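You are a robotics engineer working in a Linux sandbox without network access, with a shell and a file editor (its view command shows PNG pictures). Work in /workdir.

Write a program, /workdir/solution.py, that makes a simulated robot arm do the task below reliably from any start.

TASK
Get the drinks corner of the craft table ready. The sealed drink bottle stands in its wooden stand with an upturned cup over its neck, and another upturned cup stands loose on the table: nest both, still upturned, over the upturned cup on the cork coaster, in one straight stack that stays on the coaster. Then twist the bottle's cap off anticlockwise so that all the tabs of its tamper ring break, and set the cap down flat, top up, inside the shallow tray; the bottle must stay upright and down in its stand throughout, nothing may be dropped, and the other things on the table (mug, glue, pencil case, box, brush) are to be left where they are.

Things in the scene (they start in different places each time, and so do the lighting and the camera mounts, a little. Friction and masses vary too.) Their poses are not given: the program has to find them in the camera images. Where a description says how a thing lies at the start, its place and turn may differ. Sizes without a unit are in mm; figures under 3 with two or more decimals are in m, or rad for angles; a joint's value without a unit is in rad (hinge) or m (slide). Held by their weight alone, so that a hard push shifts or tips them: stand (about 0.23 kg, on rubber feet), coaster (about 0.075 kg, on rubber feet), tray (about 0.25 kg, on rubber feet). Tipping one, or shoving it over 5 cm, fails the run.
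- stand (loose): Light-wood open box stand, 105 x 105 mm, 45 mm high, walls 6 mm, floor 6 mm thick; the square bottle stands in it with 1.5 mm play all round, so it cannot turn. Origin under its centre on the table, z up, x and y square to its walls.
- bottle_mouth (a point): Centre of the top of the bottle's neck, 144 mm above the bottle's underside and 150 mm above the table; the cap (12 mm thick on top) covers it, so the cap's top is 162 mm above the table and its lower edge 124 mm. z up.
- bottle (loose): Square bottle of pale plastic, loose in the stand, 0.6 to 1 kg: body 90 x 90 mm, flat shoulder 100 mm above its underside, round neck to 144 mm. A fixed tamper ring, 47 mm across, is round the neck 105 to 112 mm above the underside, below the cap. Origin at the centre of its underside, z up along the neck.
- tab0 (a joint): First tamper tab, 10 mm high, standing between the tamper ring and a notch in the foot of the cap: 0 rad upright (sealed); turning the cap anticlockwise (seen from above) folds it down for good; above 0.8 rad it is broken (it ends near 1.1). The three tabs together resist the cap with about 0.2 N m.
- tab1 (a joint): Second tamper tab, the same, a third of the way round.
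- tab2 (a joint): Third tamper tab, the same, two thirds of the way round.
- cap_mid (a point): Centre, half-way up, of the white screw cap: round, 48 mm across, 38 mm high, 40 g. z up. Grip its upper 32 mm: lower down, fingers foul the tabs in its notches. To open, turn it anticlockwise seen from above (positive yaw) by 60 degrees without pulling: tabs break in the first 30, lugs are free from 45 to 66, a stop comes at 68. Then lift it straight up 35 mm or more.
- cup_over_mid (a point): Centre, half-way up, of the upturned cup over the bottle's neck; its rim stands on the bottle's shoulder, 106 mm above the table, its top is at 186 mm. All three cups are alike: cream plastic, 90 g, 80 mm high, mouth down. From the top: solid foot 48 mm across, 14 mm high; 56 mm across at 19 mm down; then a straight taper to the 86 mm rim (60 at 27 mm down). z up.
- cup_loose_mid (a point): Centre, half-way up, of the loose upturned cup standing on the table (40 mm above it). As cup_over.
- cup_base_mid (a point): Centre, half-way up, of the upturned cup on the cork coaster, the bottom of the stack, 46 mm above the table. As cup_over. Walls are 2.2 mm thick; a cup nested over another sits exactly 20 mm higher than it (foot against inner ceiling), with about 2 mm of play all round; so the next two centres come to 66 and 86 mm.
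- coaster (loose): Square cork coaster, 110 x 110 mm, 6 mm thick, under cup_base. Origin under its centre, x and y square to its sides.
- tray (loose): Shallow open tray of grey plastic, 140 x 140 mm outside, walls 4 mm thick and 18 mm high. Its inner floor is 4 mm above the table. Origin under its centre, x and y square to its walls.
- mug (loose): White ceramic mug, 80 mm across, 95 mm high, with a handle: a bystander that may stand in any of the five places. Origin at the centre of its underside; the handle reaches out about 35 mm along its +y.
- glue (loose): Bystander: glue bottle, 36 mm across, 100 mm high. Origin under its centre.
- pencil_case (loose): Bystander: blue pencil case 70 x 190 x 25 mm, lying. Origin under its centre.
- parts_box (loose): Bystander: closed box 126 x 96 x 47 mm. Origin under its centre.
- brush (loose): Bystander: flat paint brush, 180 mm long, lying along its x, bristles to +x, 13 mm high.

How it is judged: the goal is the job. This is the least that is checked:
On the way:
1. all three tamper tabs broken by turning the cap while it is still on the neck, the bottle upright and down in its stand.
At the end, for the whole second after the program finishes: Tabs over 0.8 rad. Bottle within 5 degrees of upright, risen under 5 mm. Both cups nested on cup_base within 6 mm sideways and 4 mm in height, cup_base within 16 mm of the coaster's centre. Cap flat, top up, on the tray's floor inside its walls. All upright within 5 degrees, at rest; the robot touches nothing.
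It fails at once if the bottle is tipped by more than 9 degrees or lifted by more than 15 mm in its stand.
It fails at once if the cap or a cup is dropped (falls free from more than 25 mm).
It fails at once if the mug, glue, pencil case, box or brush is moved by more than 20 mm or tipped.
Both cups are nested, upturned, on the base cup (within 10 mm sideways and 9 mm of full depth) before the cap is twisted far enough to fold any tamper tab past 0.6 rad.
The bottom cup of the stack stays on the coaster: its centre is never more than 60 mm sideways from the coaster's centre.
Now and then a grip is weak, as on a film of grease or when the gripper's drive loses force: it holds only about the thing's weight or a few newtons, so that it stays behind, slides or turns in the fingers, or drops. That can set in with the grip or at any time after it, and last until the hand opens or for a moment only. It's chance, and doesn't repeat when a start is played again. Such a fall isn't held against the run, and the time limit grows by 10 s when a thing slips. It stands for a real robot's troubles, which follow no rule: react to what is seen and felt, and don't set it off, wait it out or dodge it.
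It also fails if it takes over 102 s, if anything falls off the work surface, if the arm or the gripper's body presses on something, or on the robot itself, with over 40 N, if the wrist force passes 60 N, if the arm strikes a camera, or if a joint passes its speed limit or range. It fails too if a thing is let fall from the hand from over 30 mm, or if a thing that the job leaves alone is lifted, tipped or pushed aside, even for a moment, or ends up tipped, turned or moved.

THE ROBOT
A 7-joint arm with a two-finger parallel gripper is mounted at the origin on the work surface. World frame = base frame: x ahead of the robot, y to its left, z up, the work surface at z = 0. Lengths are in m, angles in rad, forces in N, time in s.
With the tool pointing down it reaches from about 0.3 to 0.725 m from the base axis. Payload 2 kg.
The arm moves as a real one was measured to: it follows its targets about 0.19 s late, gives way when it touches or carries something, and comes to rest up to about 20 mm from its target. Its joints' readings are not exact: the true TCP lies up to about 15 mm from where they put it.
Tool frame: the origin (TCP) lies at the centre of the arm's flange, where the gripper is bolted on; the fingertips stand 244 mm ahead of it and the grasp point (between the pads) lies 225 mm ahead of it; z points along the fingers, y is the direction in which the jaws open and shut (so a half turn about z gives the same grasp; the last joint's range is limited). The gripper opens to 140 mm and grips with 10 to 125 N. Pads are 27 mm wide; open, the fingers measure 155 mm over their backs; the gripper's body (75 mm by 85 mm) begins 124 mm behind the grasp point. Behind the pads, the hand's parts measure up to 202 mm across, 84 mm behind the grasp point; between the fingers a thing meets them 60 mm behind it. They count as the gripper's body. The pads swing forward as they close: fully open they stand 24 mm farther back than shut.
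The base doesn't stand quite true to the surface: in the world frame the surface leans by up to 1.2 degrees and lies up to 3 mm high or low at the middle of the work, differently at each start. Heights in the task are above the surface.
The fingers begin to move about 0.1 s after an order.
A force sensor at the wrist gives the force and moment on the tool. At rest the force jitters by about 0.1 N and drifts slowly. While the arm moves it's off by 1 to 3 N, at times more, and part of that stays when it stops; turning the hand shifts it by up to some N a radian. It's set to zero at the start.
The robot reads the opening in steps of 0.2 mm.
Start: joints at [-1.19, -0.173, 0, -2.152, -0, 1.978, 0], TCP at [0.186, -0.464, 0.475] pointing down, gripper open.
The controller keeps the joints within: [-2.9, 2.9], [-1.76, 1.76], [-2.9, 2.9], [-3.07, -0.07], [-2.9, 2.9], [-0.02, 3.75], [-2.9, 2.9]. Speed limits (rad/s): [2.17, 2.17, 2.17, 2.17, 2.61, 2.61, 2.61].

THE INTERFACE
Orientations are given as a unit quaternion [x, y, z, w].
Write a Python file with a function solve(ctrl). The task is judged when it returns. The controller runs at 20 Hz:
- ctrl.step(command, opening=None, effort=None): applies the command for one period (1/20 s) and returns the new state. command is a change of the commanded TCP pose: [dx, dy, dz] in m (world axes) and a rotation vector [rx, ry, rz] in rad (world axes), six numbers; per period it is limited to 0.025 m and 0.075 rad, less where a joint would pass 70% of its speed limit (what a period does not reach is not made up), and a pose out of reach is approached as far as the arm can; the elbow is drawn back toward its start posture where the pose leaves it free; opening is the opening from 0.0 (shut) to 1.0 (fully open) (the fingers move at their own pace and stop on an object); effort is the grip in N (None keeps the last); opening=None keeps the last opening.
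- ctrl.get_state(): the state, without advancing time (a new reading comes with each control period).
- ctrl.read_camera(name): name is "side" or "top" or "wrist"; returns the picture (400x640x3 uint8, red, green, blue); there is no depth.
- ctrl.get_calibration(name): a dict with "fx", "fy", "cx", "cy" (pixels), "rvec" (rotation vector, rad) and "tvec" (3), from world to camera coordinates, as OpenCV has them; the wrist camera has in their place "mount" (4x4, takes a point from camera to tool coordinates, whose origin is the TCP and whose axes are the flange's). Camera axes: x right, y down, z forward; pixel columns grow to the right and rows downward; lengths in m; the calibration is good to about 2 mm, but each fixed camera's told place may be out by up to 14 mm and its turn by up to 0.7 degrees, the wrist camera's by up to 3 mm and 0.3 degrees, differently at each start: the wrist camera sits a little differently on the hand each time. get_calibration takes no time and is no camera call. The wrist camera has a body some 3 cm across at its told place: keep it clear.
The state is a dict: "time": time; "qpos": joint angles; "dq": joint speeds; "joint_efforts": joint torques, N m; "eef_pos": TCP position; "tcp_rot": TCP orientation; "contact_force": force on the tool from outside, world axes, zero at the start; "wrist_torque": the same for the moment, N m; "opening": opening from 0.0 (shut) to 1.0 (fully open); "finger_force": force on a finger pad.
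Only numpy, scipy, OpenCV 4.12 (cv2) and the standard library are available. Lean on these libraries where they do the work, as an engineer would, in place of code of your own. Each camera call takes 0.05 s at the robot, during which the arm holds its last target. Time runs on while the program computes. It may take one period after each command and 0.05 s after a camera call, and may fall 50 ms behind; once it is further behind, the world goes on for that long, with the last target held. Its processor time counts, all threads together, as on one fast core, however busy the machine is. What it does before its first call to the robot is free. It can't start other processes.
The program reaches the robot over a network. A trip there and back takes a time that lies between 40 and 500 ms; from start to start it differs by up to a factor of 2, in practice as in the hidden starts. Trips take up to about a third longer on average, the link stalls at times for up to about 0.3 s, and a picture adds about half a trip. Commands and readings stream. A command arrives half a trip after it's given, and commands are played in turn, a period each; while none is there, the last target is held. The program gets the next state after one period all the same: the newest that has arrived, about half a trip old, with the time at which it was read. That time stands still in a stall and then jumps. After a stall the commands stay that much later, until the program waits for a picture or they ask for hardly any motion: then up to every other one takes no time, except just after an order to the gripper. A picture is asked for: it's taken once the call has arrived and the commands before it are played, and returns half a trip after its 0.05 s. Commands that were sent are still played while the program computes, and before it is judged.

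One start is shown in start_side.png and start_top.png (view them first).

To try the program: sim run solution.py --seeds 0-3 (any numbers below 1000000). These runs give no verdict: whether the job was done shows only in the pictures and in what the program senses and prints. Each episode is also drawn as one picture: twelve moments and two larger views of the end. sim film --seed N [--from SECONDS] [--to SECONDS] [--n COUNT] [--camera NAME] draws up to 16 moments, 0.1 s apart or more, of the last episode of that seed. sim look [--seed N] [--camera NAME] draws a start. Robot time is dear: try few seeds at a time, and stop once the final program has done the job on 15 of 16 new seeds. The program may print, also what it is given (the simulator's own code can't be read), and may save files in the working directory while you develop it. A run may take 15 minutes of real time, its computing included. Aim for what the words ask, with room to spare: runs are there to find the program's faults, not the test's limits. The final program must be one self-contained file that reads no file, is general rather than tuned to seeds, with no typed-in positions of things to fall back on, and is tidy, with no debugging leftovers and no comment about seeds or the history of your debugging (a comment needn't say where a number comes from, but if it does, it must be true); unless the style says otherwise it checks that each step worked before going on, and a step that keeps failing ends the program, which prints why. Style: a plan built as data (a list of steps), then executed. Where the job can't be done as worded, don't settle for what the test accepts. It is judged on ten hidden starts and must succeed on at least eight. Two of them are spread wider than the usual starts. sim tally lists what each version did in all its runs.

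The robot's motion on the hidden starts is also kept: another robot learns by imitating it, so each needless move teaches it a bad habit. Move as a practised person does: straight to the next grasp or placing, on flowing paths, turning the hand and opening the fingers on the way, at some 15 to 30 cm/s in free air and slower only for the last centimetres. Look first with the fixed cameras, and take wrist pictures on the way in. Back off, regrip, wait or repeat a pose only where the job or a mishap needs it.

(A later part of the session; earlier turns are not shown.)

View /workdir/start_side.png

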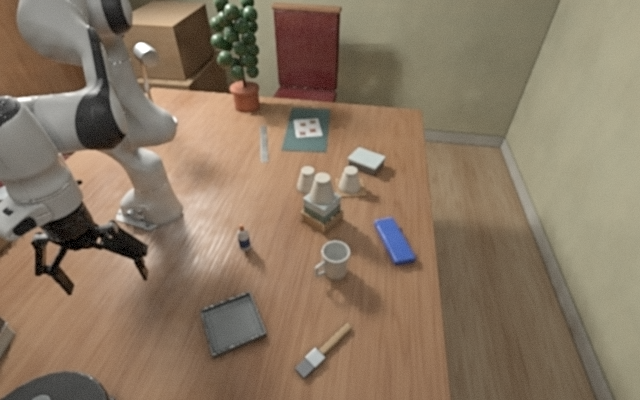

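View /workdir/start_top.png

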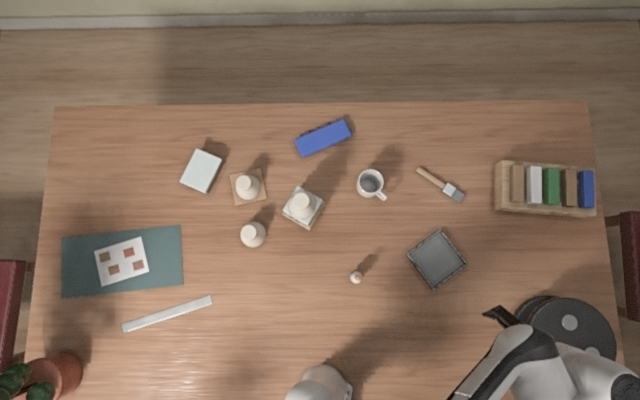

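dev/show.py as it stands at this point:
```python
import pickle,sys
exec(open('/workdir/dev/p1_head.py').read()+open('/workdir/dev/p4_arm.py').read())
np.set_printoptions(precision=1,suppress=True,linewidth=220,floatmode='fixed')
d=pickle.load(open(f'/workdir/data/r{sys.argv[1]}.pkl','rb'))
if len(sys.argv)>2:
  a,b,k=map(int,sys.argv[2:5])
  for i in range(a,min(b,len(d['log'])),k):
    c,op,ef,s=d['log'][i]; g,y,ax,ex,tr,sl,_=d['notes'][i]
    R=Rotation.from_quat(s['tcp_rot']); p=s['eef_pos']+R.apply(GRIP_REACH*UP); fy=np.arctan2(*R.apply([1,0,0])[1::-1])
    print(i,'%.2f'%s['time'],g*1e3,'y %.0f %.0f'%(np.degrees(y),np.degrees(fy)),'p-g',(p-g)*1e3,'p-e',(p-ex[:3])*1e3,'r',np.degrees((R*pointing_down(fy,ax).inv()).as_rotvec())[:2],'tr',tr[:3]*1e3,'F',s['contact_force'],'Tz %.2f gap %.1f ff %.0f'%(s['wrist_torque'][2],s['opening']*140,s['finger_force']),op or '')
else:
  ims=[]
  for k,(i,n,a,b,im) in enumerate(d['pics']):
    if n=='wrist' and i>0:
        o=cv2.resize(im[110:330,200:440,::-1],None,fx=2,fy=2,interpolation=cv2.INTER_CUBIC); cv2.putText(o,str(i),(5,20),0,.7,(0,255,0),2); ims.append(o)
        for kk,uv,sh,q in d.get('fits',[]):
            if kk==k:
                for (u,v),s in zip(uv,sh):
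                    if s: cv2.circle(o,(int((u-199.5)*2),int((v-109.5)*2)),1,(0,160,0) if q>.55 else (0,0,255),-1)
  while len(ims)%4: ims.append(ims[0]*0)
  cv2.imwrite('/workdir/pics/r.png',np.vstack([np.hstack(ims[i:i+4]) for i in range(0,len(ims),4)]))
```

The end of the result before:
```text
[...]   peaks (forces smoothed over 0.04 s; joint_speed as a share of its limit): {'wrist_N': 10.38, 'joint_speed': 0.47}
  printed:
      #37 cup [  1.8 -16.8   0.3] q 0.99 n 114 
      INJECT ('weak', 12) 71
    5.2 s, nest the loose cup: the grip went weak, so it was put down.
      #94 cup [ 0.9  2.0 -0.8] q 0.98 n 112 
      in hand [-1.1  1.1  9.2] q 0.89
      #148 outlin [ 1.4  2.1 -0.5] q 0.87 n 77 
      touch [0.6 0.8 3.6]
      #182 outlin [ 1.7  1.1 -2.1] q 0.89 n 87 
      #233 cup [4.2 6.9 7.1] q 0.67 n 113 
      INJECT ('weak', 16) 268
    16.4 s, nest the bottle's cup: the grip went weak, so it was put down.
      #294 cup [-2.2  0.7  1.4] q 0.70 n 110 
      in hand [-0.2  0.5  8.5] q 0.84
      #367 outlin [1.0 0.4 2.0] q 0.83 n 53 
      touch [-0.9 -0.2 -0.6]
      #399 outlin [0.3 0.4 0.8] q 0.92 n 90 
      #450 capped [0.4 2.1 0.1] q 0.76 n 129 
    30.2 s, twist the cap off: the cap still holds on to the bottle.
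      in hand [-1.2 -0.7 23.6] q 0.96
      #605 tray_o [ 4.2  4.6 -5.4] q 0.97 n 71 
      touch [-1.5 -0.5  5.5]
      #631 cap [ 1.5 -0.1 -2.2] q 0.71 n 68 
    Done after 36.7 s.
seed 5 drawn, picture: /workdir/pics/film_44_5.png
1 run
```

```bash
cd /workdir; python3 dev/show.py 2; python3 dev/show.py 5 470 560 2 | cut -c 1-190; python3 dev/show.py 2 486 512 2 | cut -c 1-190; python3 dev/show.py 2 134 190 3 | cut -c 1-190
```

View /workdir/pics/r.png

```text
470 27.02 [508.3 155.0 145.2] y -21 -21 p-g [-1.4  0.4 13.6] p-e [-1.3  0.4  4.3] r [0.2 0.2] tr [-3.1 -0.2 -0.8] F [ 0.1 -0.4 -0.5] Tz 0.01 gap 82.1 ff 0 
472 27.13 [508.3 155.0 145.2] y -21 -21 p-g [-1.5  0.3  6.0] p-e [-1.5  0.3  1.8] r [0.2 0.3] tr [-3.1 -0.2 -0.8] F [ 0.2 -0.9  0.1] Tz 0.01 gap 82.1 ff 0 
474 27.24 [508.3 155.0 145.2] y -21 -21 p-g [-1.6  0.3  2.0] p-e [-1.6  0.3  0.4] r [0.2 0.4] tr [-3.0 -0.3 -0.8] F [-0.7 -0.8 -0.1] Tz 0.04 gap 82.1 ff 0 
476 27.32 [508.3 155.0 145.2] y -21 -21 p-g [-1.5  0.4  1.0] p-e [-1.5  0.4  0.4] r [0.2 0.5] tr [-3.0 -0.3 -0.8] F [-0.7 -0.7 -0.1] Tz 0.04 gap 82.1 ff 0 
478 27.42 [508.3 155.0 145.2] y -21 -21 p-g [-1.4  0.5  0.9] p-e [-1.4  0.5  0.7] r [0.2 0.4] tr [-3.0 -0.3 -0.8] F [-0.6 -0.9  0.3] Tz 0.04 gap 82.1 ff 0 
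480 27.45 [508.3 155.0 145.2] y -21 -21 p-g [-1.3  0.5  0.9] p-e [-1.3  0.5  0.9] r [0.2 0.4] tr [-3.0 -0.3 -0.8] F [-0.7 -0.6  0.3] Tz 0.04 gap 82.1 ff 0 
482 27.63 [508.3 155.0 145.2] y -21 -21 p-g [-1.1  0.7  1.0] p-e [-1.1  0.7  1.0] r [0.2 0.4] tr [-3.0 -0.3 -0.8] F [-0.8 -0.7  0.2] Tz 0.03 gap 53.4 ff 0 
484 27.73 [508.3 155.0 145.2] y -21 -21 p-g [-0.5  1.5  1.6] p-e [-0.5  1.5  1.6] r [0.2 0.2] tr [-3.0 -0.3 -0.8] F [-0.5 -0.9  1.0] Tz 0.03 gap 44.9 ff 59 
486 27.84 [508.3 155.0 145.2] y -20 -21 p-g [-0.5  1.4  1.6] p-e [-0.5  1.4  1.6] r [0.2 0.2] tr [-3.0 -0.3 -0.8] F [-0.8 -0.3  0.9] Tz 0.03 gap 44.9 ff 59 
488 27.91 [508.3 155.0 145.2] y -17 -21 p-g [-0.5  1.4  1.6] p-e [-0.5  1.4  1.6] r [0.2 0.2] tr [-3.0 -0.3 -0.8] F [-0.9 -0.6  1.1] Tz 0.03 gap 44.9 ff 59 
490 28.02 [508.3 155.0 145.2] y -13 -21 p-g [-0.5  1.4  1.6] p-e [-0.5  1.4  1.6] r [0.2 0.2] tr [-3.0 -0.3 -0.8] F [-0.8 -0.6  1.0] Tz 0.03 gap 44.9 ff 59 
492 28.10 [508.3 155.0 145.2] y -8 -21 p-g [-0.5  1.4  1.6] p-e [-0.5  1.4  1.6] r [0.2 0.2] tr [-3.0 -0.3 -0.8] F [-0.5 -0.8  1.0] Tz 0.03 gap 44.9 ff 59 
494 28.24 [508.3 155.0 145.2] y -3 -20 p-g [-0.5  1.5  1.6] p-e [-0.5  1.5  1.6] r [0.2 0.2] tr [-3.0 -0.3 -0.8] F [-0.4 -0.8  1.0] Tz 0.00 gap 44.9 ff 59 
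496 28.32 [508.3 155.0 145.2] y 2 -18 p-g [-0.5  1.5  1.6] p-e [-0.5  1.5  1.6] r [0.2 0.2] tr [-3.0 -0.3 -0.8] F [-0.6 -0.1  1.3] Tz -0.05 gap 44.9 ff 59 
498 28.43 [508.3 155.0 145.2] y 7 -15 p-g [-0.6  1.7  1.6] p-e [-0.6  1.7  1.6] r [0.2 0.2] tr [-3.0 -0.3 -0.8] F [ 0.1 -0.7  1.7] Tz -0.15 gap 44.9 ff 59 
500 28.53 [508.3 155.0 145.2] y 11 -10 p-g [-0.6  1.7  1.6] p-e [-0.6  1.7  1.6] r [0.2 0.2] tr [-3.0 -0.3 -0.8] F [-0.2 -0.3  1.5] Tz -0.18 gap 44.9 ff 59 
502 28.64 [508.3 155.0 145.2] y 14 -5 p-g [-0.6  1.6  1.6] p-e [-0.6  1.6  1.6] r [0.2 0.2] tr [-3.0 -0.3 -0.8] F [-1.4 -0.5  2.4] Tz -0.15 gap 44.9 ff 59 
504 28.73 [508.3 155.0 145.2] y 14 -1 p-g [-0.5  1.5  1.7] p-e [-0.5  1.5  1.7] r [0.2 0.2] tr [-3.0 -0.3 -0.8] F [-0.3 -0.4  2.8] Tz -0.14 gap 44.9 ff 59 
506 28.83 [508.3 155.0 145.4] y 14 5 p-g [-0.5  1.6  1.5] p-e [-0.5  1.6  1.7] r [0.2 0.2] tr [-3.0 -0.3 -0.8] F [-0.1 -0.8  1.8] Tz -0.08 gap 44.9 ff 59 
508 28.93 [508.2 155.0 146.3] y 14 9 p-g [-0.5  1.8  0.6] p-e [-0.5  1.8  1.7] r [0.2 0.2] tr [-3.0 -0.3 -0.8] F [-0.7 -1.0  2.0] Tz -0.03 gap 44.9 ff 59 
510 29.01 [508.2 155.0 148.4] y 14 11 p-g [-0.5  1.9 -1.4] p-e [-0.5  1.9  1.8] r [0.2 0.2] tr [-3.0 -0.3 -0.8] F [-0.1 -0.7  1.9] Tz 0.04 gap 44.9 ff 59 
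512 29.14 [508.2 155.0 151.2] y 14 13 p-g [-0.5  1.9 -4.2] p-e [-0.5  1.9  1.5] r [0.2 0.2] tr [-3.0 -0.3 -0.8] F [-0.1 -1.2  2.0] Tz 0.03 gap 44.9 ff 59 
514 29.23 [508.2 155.0 154.2] y 14 14 p-g [-0.4  1.9 -7.2] p-e [-0.5  2.0  0.7] r [0.2 0.2] tr [-2.9 -0.3 -0.8] F [-0.1 -1.0  1.8] Tz 0.03 gap 44.9 ff 59 
516 29.32 [508.1 155.1 157.2] y 14 14 p-g [ -0.3   2.0 -10.1] p-e [-0.4  2.0 -1.1] r [0.2 0.2] tr [-2.9 -0.4 -0.8] F [-0.4 -1.1  0.8] Tz 0.02 gap 44.9 ff 59 
518 29.43 [508.1 155.1 160.2] y 14 14 p-g [ -0.2   1.9 -13.0] p-e [-0.3  2.0 -3.5] r [0.2 0.2] tr [-2.9 -0.5 -0.8] F [-0.8 -1.3 -0.3] Tz 0.04 gap 44.9 ff 59 
520 29.52 [508.1 155.1 163.2] y 14 14 p-g [ -0.2   1.9 -15.9] p-e [-0.3  2.0 -6.2] r [0.2 0.2] tr [-2.9 -0.5 -0.8] F [-0.1 -1.2 -2.1] Tz 0.03 gap 44.9 ff 59 
522 29.63 [508.1 155.1 166.2] y 14 14 p-g [ -0.2   1.8 -18.8] p-e [-0.3  1.9 -9.0] r [0.2 0.2] tr [-2.9 -0.6 -0.8] F [ 0.4 -1.0 -4.5] Tz 0.03 gap 44.9 ff 60 
524 29.74 [508.1 155.1 165.5] y 14 14 p-g [ -0.4   1.7 -17.9] p-e [ -0.4   1.8 -11.8] r [0.2 0.3] tr [-2.9 -0.7 -0.8] F [ 0.3 -1.1 -5.9] Tz 0.03 gap 44.9 ff 60 
526 29.83 [508.1 155.1 161.6] y 14 14 p-g [ -0.9   1.4 -13.6] p-e [ -0.9   1.4 -14.5] r [0.2 0.4] tr [-2.8 -0.8 -0.8] F [ 0.1 -1.5 -7.0] Tz 0.04 gap 44.9 ff 60 
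528 29.93 [508.2 155.0 154.3] y 14 14 p-g [-2.0  0.8 -6.1] p-e [ -1.9   0.7 -16.6] r [0.1 0.6] tr [-2.8 -0.9 -0.8] F [-0.2 -1.7 -7.5] Tz 0.04 gap 44.9 ff 60 
530 30.03 [508.2 155.0 147.9] y 14 14 p-g [-2.9  0.3  0.9] p-e [ -2.7   0.1 -15.9] r [0.0 0.8] tr [-2.8 -0.9 -0.8] F [ 0.0 -1.7 -7.8] Tz 0.02 gap 44.9 ff 60 
532 30.13 [508.2 155.0 145.5] y 14 14 p-g [-2.8  0.3  3.5] p-e [ -2.7   0.2 -12.3] r [0.0 0.8] tr [-2.6 -0.9 -0.8] F [ 0.1 -1.5 -7.9] Tz 0.04 gap 44.9 ff 60 
534 30.22 [508.3 155.0 145.2] y 14 14 p-g [-2.9  0.3  3.7] p-e [-2.8  0.2 -6.5] r [0.0 0.8] tr [-2.5 -0.9 -0.8] F [ 0.2 -1.4 -7.3] Tz 0.03 gap 44.9 ff 60 
536 30.33 [508.3 155.0 145.2] y 15 14 p-g [-2.9  0.7  2.6] p-e [-2.9  0.7 -2.1] r [0.1 0.7] tr [-2.4 -0.9 -0.8] F [-0.3  0.2 -3.6] Tz 0.02 gap 44.9 ff 60 
538 30.42 [508.3 155.0 145.2] y 18 14 p-g [-2.6  1.6  1.9] p-e [-2.6  1.6  0.1] r [0.1 0.6] tr [-2.2 -1.0 -0.8] F [-1.2 -1.8  0.8] Tz 0.06 gap 44.9 ff 61 
540 30.53 [508.3 155.0 145.2] y 22 14 p-g [-2.4  1.5  1.8] p-e [-2.4  1.5  1.2] r [0.1 0.6] tr [-2.2 -1.0 -0.8] F [-1.6 -1.1  1.7] Tz 0.05 gap 44.9 ff 61 
542 30.54 [508.3 155.0 145.2] y 27 14 p-g [-2.4  1.5  1.8] p-e [-2.4  1.5  1.6] r [0.1 0.6] tr [-2.2 -1.0 -0.8] F [-1.5 -1.0  1.7] Tz 0.04 gap 44.9 ff 61 
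544 30.73 [508.3 155.0 145.2] y 30 15 p-g [-2.2  1.6  1.8] p-e [-2.2  1.6  1.7] r [0.1 0.5] tr [-2.2 -1.0 -0.8] F [-1.2 -0.6  1.2] Tz 0.01 gap 44.9 ff 61 
546 30.82 [508.3 155.0 145.2] y 32 16 p-g [-2.0  1.8  1.8] p-e [-2.0  1.8  1.8] r [0.1 0.5] tr [-2.2 -1.0 -0.8] F [-1.3 -1.0  1.0] Tz 0.00 gap 44.9 ff 61 
548 30.90 [508.3 155.0 145.2] y 32 19 p-g [-2.0  1.8  1.8] p-e [-2.0  1.8  1.8] r [0.1 0.5] tr [-2.2 -1.0 -0.8] F [-0.9 -1.2  1.2] Tz 0.01 gap 44.9 ff 61 
550 31.01 [508.2 155.0 145.7] y 32 24 p-g [-1.9  1.6  1.3] p-e [-1.9  1.6  1.8] r [0.1 0.5] tr [-2.2 -1.0 -0.8] F [-1.3 -0.6  3.2] Tz 0.02 gap 44.9 ff 61 
552 31.12 [508.2 155.0 147.2] y 32 28 p-g [-2.0  1.9 -0.2] p-e [-2.0  1.9  1.8] r [0.1 0.5] tr [-2.2 -1.0 -0.8] F [-1.3 -1.1  2.7] Tz 0.06 gap 44.9 ff 61 
554 31.23 [508.2 155.0 149.7] y 32 31 p-g [-2.0  2.0 -2.7] p-e [-2.1  2.1  1.8] r [0.2 0.5] tr [-2.2 -1.0 -0.8] F [-1.0 -1.5  2.6] Tz 0.06 gap 44.9 ff 61 
556 31.34 [508.2 155.0 152.7] y 32 32 p-g [-2.0  2.0 -5.7] p-e [-2.1  2.1  1.2] r [0.2 0.5] tr [-2.2 -1.0 -0.8] F [-0.8 -1.3  2.9] Tz 0.05 gap 44.9 ff 61 
558 31.43 [508.2 155.0 155.7] y 32 32 p-g [-2.0  2.0 -8.7] p-e [-2.1  2.1 -0.1] r [0.2 0.5] tr [-2.1 -1.1 -0.8] F [-0.9 -1.2  2.5] Tz 0.06 gap 44.9 ff 61 
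486 26.98 [545.1 -59.9 141.2] y -10 -10 p-g [ 0.8 -0.1  1.3] p-e [ 0.8 -0.1  1.2] r [0.1 0.2] tr [-1.6 -0.8 -0.8] F [-0.4 -0.0  0.2] Tz -0.01 gap 82.1 ff 0 
488 27.07 [545.1 -59.9 141.2] y -10 -10 p-g [ 0.9 -0.1  1.3] p-e [ 0.9 -0.1  1.2] r [0.1 0.2] tr [-1.6 -0.8 -0.8] F [-0.2 -0.0  0.1] Tz -0.00 gap 61.8 ff 0 
490 27.17 [545.1 -59.9 141.2] y -10 -10 p-g [1.2 0.1 1.8] p-e [1.2 0.1 1.7] r [0.1 0.2] tr [-1.6 -0.8 -0.8] F [-0.4  1.1  1.7] Tz -0.01 gap 44.9 ff 59 
492 27.27 [545.1 -59.9 141.2] y -10 -10 p-g [1.2 0.3 1.8] p-e [1.2 0.3 1.8] r [0.1 0.1] tr [-1.6 -0.8 -0.8] F [-0.4  0.6  1.8] Tz -0.01 gap 44.9 ff 59 
494 27.38 [545.1 -59.9 141.2] y -8 -10 p-g [1.2 0.4 1.8] p-e [1.2 0.4 1.8] r [0.1 0.1] tr [-1.6 -0.8 -0.8] F [-0.7  0.3  1.9] Tz 0.00 gap 44.9 ff 59 
496 27.47 [545.1 -59.9 141.2] y -5 -10 p-g [1.2 0.4 1.8] p-e [1.2 0.4 1.8] r [0.1 0.1] tr [-1.6 -0.8 -0.8] F [-0.5  0.2  2.1] Tz -0.01 gap 44.9 ff 59 
498 27.57 [545.1 -59.9 141.2] y 0 -10 p-g [1.2 0.4 1.8] p-e [1.2 0.4 1.8] r [0.1 0.1] tr [-1.6 -0.8 -0.8] F [-0.6 -0.3  2.0] Tz -0.01 gap 44.9 ff 59 
500 27.68 [545.1 -59.9 141.2] y 6 -9 p-g [1.2 0.4 1.8] p-e [1.2 0.4 1.8] r [0.1 0.1] tr [-1.6 -0.8 -0.8] F [-0.2  0.1  2.1] Tz -0.02 gap 44.9 ff 59 
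502 27.78 [545.1 -59.9 141.2] y 6 -6 p-g [1.3 0.6 1.8] p-e [1.3 0.6 1.8] r [0.1 0.1] tr [-1.6 -0.8 -0.8] F [-0.6  0.1  2.5] Tz -0.13 gap 44.9 ff 59 
504 27.87 [545.1 -59.9 141.2] y 6 -3 p-g [1.3 0.6 1.8] p-e [1.3 0.6 1.8] r [0.1 0.1] tr [-1.6 -0.8 -0.8] F [-0.5  0.8  2.0] Tz -0.18 gap 44.9 ff 59 
506 27.98 [545.1 -59.9 141.2] y 6 1 p-g [1.3 0.6 1.8] p-e [1.3 0.6 1.8] r [0.1 0.1] tr [-1.6 -0.8 -0.8] F [0.3 1.3 1.9] Tz -0.15 gap 44.9 ff 59 
508 28.07 [545.1 -59.9 141.2] y 6 4 p-g [1.0 0.6 1.4] p-e [1.0 0.6 1.4] r [0.1 0.2] tr [-1.6 -0.8 -0.8] F [ 0.0  0.7 -0.1] Tz 0.02 gap 65.2 ff 0 
510 28.52 [545.1 -59.9 141.4] y 6 5 p-g [1.0 0.9 1.2] p-e [1.0 0.9 1.4] r [0.1 0.2] tr [-1.6 -0.8 -0.8] F [-0.0  0.4  0.2] Tz 0.00 gap 82.1 ff 0 0.5857142857142856
134 7.56 [504.9 110.6 241.6] y -8 -8 p-g [ -5.3  91.4 -55.4] p-e [  0.5  23.0 -12.3] r [ 0.2 -0.5] tr [-1.8  0.0 -1.6] F [ 0.4  0.8 -0.4] Tz -0.00 gap 45.4 ff 40 
137 7.72 [507.5  79.0 261.5] y -8 -8 p-g [ -4.9  87.2 -55.4] p-e [  0.9  18.6 -12.3] r [ 0.1 -0.5] tr [-1.9 -0.0 -1.7] F [ 0.3  0.4 -1.5] Tz 0.00 gap 45.4 ff 40 
140 7.86 [508.8  68.8 266.8] y -8 -8 p-g [ -5.6  66.1 -44.7] p-e [ -1.2  19.0 -16.1] r [ 0.1 -0.4] tr [-2.0  0.0 -1.6] F [-0.9 -0.0 -1.0] Tz 0.00 gap 45.4 ff 40 
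143 8.01 [513.3  74.3 253.3] y -8 -8 p-g [-10.3  29.6 -13.2] p-e [ -4.1  19.8 -18.0] r [ 0.3 -0.4] tr [-1.9  0.1 -1.5] F [-0.2  0.6 -0.7] Tz 0.01 gap 45.4 ff 40 
146 8.13 [522.9  86.1 223.7] y -8 -8 p-g [-17.5  -5.4  33.5] p-e [-3.3  8.2 -7.0] r [ 0.4 -0.3] tr [-1.9  0.2 -1.2] F [-0.7 -1.1  0.4] Tz -0.01 gap 45.4 ff 40 
149 8.29 [531.5  96.6 189.2] y -8 -9 p-g [-19.4 -26.5  76.0] p-e [-1.1 -4.9 12.0] r [ 0.6 -1.0] tr [-1.8  0.1 -1.2] F [-0.1 -0.4 -0.1] Tz -0.01 gap 45.4 ff 40 
152 8.46 [536.3 102.5 152.8] y -8 -9 p-g [-20.7 -26.4  99.6] p-e [-6.0 -8.6 25.2] r [ 0.5 -0.9] tr [-1.9  0.1 -1.2] F [ 0.6 -0.5  0.6] Tz 0.01 gap 45.4 ff 40 
155 8.59 [539.4 106.3 117.4] y -8 -8 p-g [-15.5 -20.1 109.2] p-e [-5.9 -8.3 32.3] r [ 0.4 -0.9] tr [-2.0  0.1 -1.2] F [ 0.7  0.2 -0.9] Tz 0.01 gap 45.4 ff 40 
158 8.76 [540.7 107.9  92.5] y -8 -8 p-g [-8.1 -9.3 91.1] p-e [-2.5 -2.5 25.1] r [ 0.4 -0.8] tr [-1.9  0.1 -1.2] F [ 0.7  0.9 -1.4] Tz -0.00 gap 45.4 ff 40 
161 8.91 [540.8 108.0  82.7] y -8 -8 p-g [-4.0 -3.1 61.8] p-e [-1.9 -0.4 20.6] r [ 0.4 -0.6] tr [-2.0  0.1 -1.2] F [-0.2  0.5 -1.0] Tz 0.00 gap 45.4 ff 40 
164 9.06 [540.8 108.0  78.1] y -8 -8 p-g [-2.3 -0.2 32.2] p-e [-1.7  0.5 11.9] r [ 0.4 -0.3] tr [-1.9  0.0 -1.2] F [ 0.2  0.2 -1.2] Tz -0.00 gap 45.4 ff 40 
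167 9.21 [540.8 108.0  73.6] y -8 -8 p-g [-2.0  0.8 13.3] p-e [-1.9  0.9  1.1] r [0.3 0.2] tr [-1.8 -0.0 -1.2] F [ 0.3  0.4 -2.9] Tz -0.00 gap 45.4 ff 40 
170 9.35 [540.8 108.0  69.5] y -8 -8 p-g [-1.4  1.0  8.1] p-e [-1.4  1.0 -1.8] r [0.3 0.4] tr [-1.7 -0.1 -1.2] F [ 0.4  0.7 -1.2] Tz 0.00 gap 45.4 ff 40 
173 9.51 [540.8 108.0  67.5] y -8 -8 p-g [-0.5  1.2  7.9] p-e [-0.5  1.2  0.9] r [0.3 0.3] tr [-1.6 -0.2 -1.2] F [-0.8  0.0  1.6] Tz -0.02 gap 45.4 ff 40 
176 9.62 [540.8 108.0  75.3] y -8 -8 p-g [-0.1  1.3  0.0] p-e [-0.1  1.3  5.0] r [0.4 0.2] tr [-1.6 -0.3 -1.2] F [-1.3  0.1  2.9] Tz -0.04 gap 45.4 ff 40 0.5857142857142856
179 9.80 [540.8 108.0  75.3] y -8 -9 p-g [ 0.3  1.4 -0.1] p-e [0.3 1.4 7.2] r [0.4 0.1] tr [-1.6 -0.3 -1.2] F [-1.7 -0.1  5.3] Tz -0.04 gap 45.4 ff 40 
182 9.96 [540.8 108.0  75.3] y -8 -9 p-g [ 0.3  1.4 -0.1] p-e [0.3 1.4 2.7] r [0.4 0.1] tr [-1.6 -0.4 -1.2] F [ 0.4  0.4 -0.3] Tz -0.00 gap 47.7 ff 5 
185 10.11 [540.8 108.0  75.3] y -8 -9 p-g [ 0.3  1.4 -0.0] p-e [0.3 1.4 0.6] r [0.4 0.1] tr [-1.6 -0.4 -1.2] F [-0.2  0.3  0.4] Tz -0.00 gap 81.4 ff 0 
188 10.59 [540.5 108.5  75.6] y -8 -9 p-g [ 0.7  0.9 -0.3] p-e [ 0.3  1.4 -0.0] r [0.4 0.1] tr [-1.6 -0.4 -1.2] F [-0.1  0.1  0.3] Tz -0.00 gap 82.1 ff 0
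```

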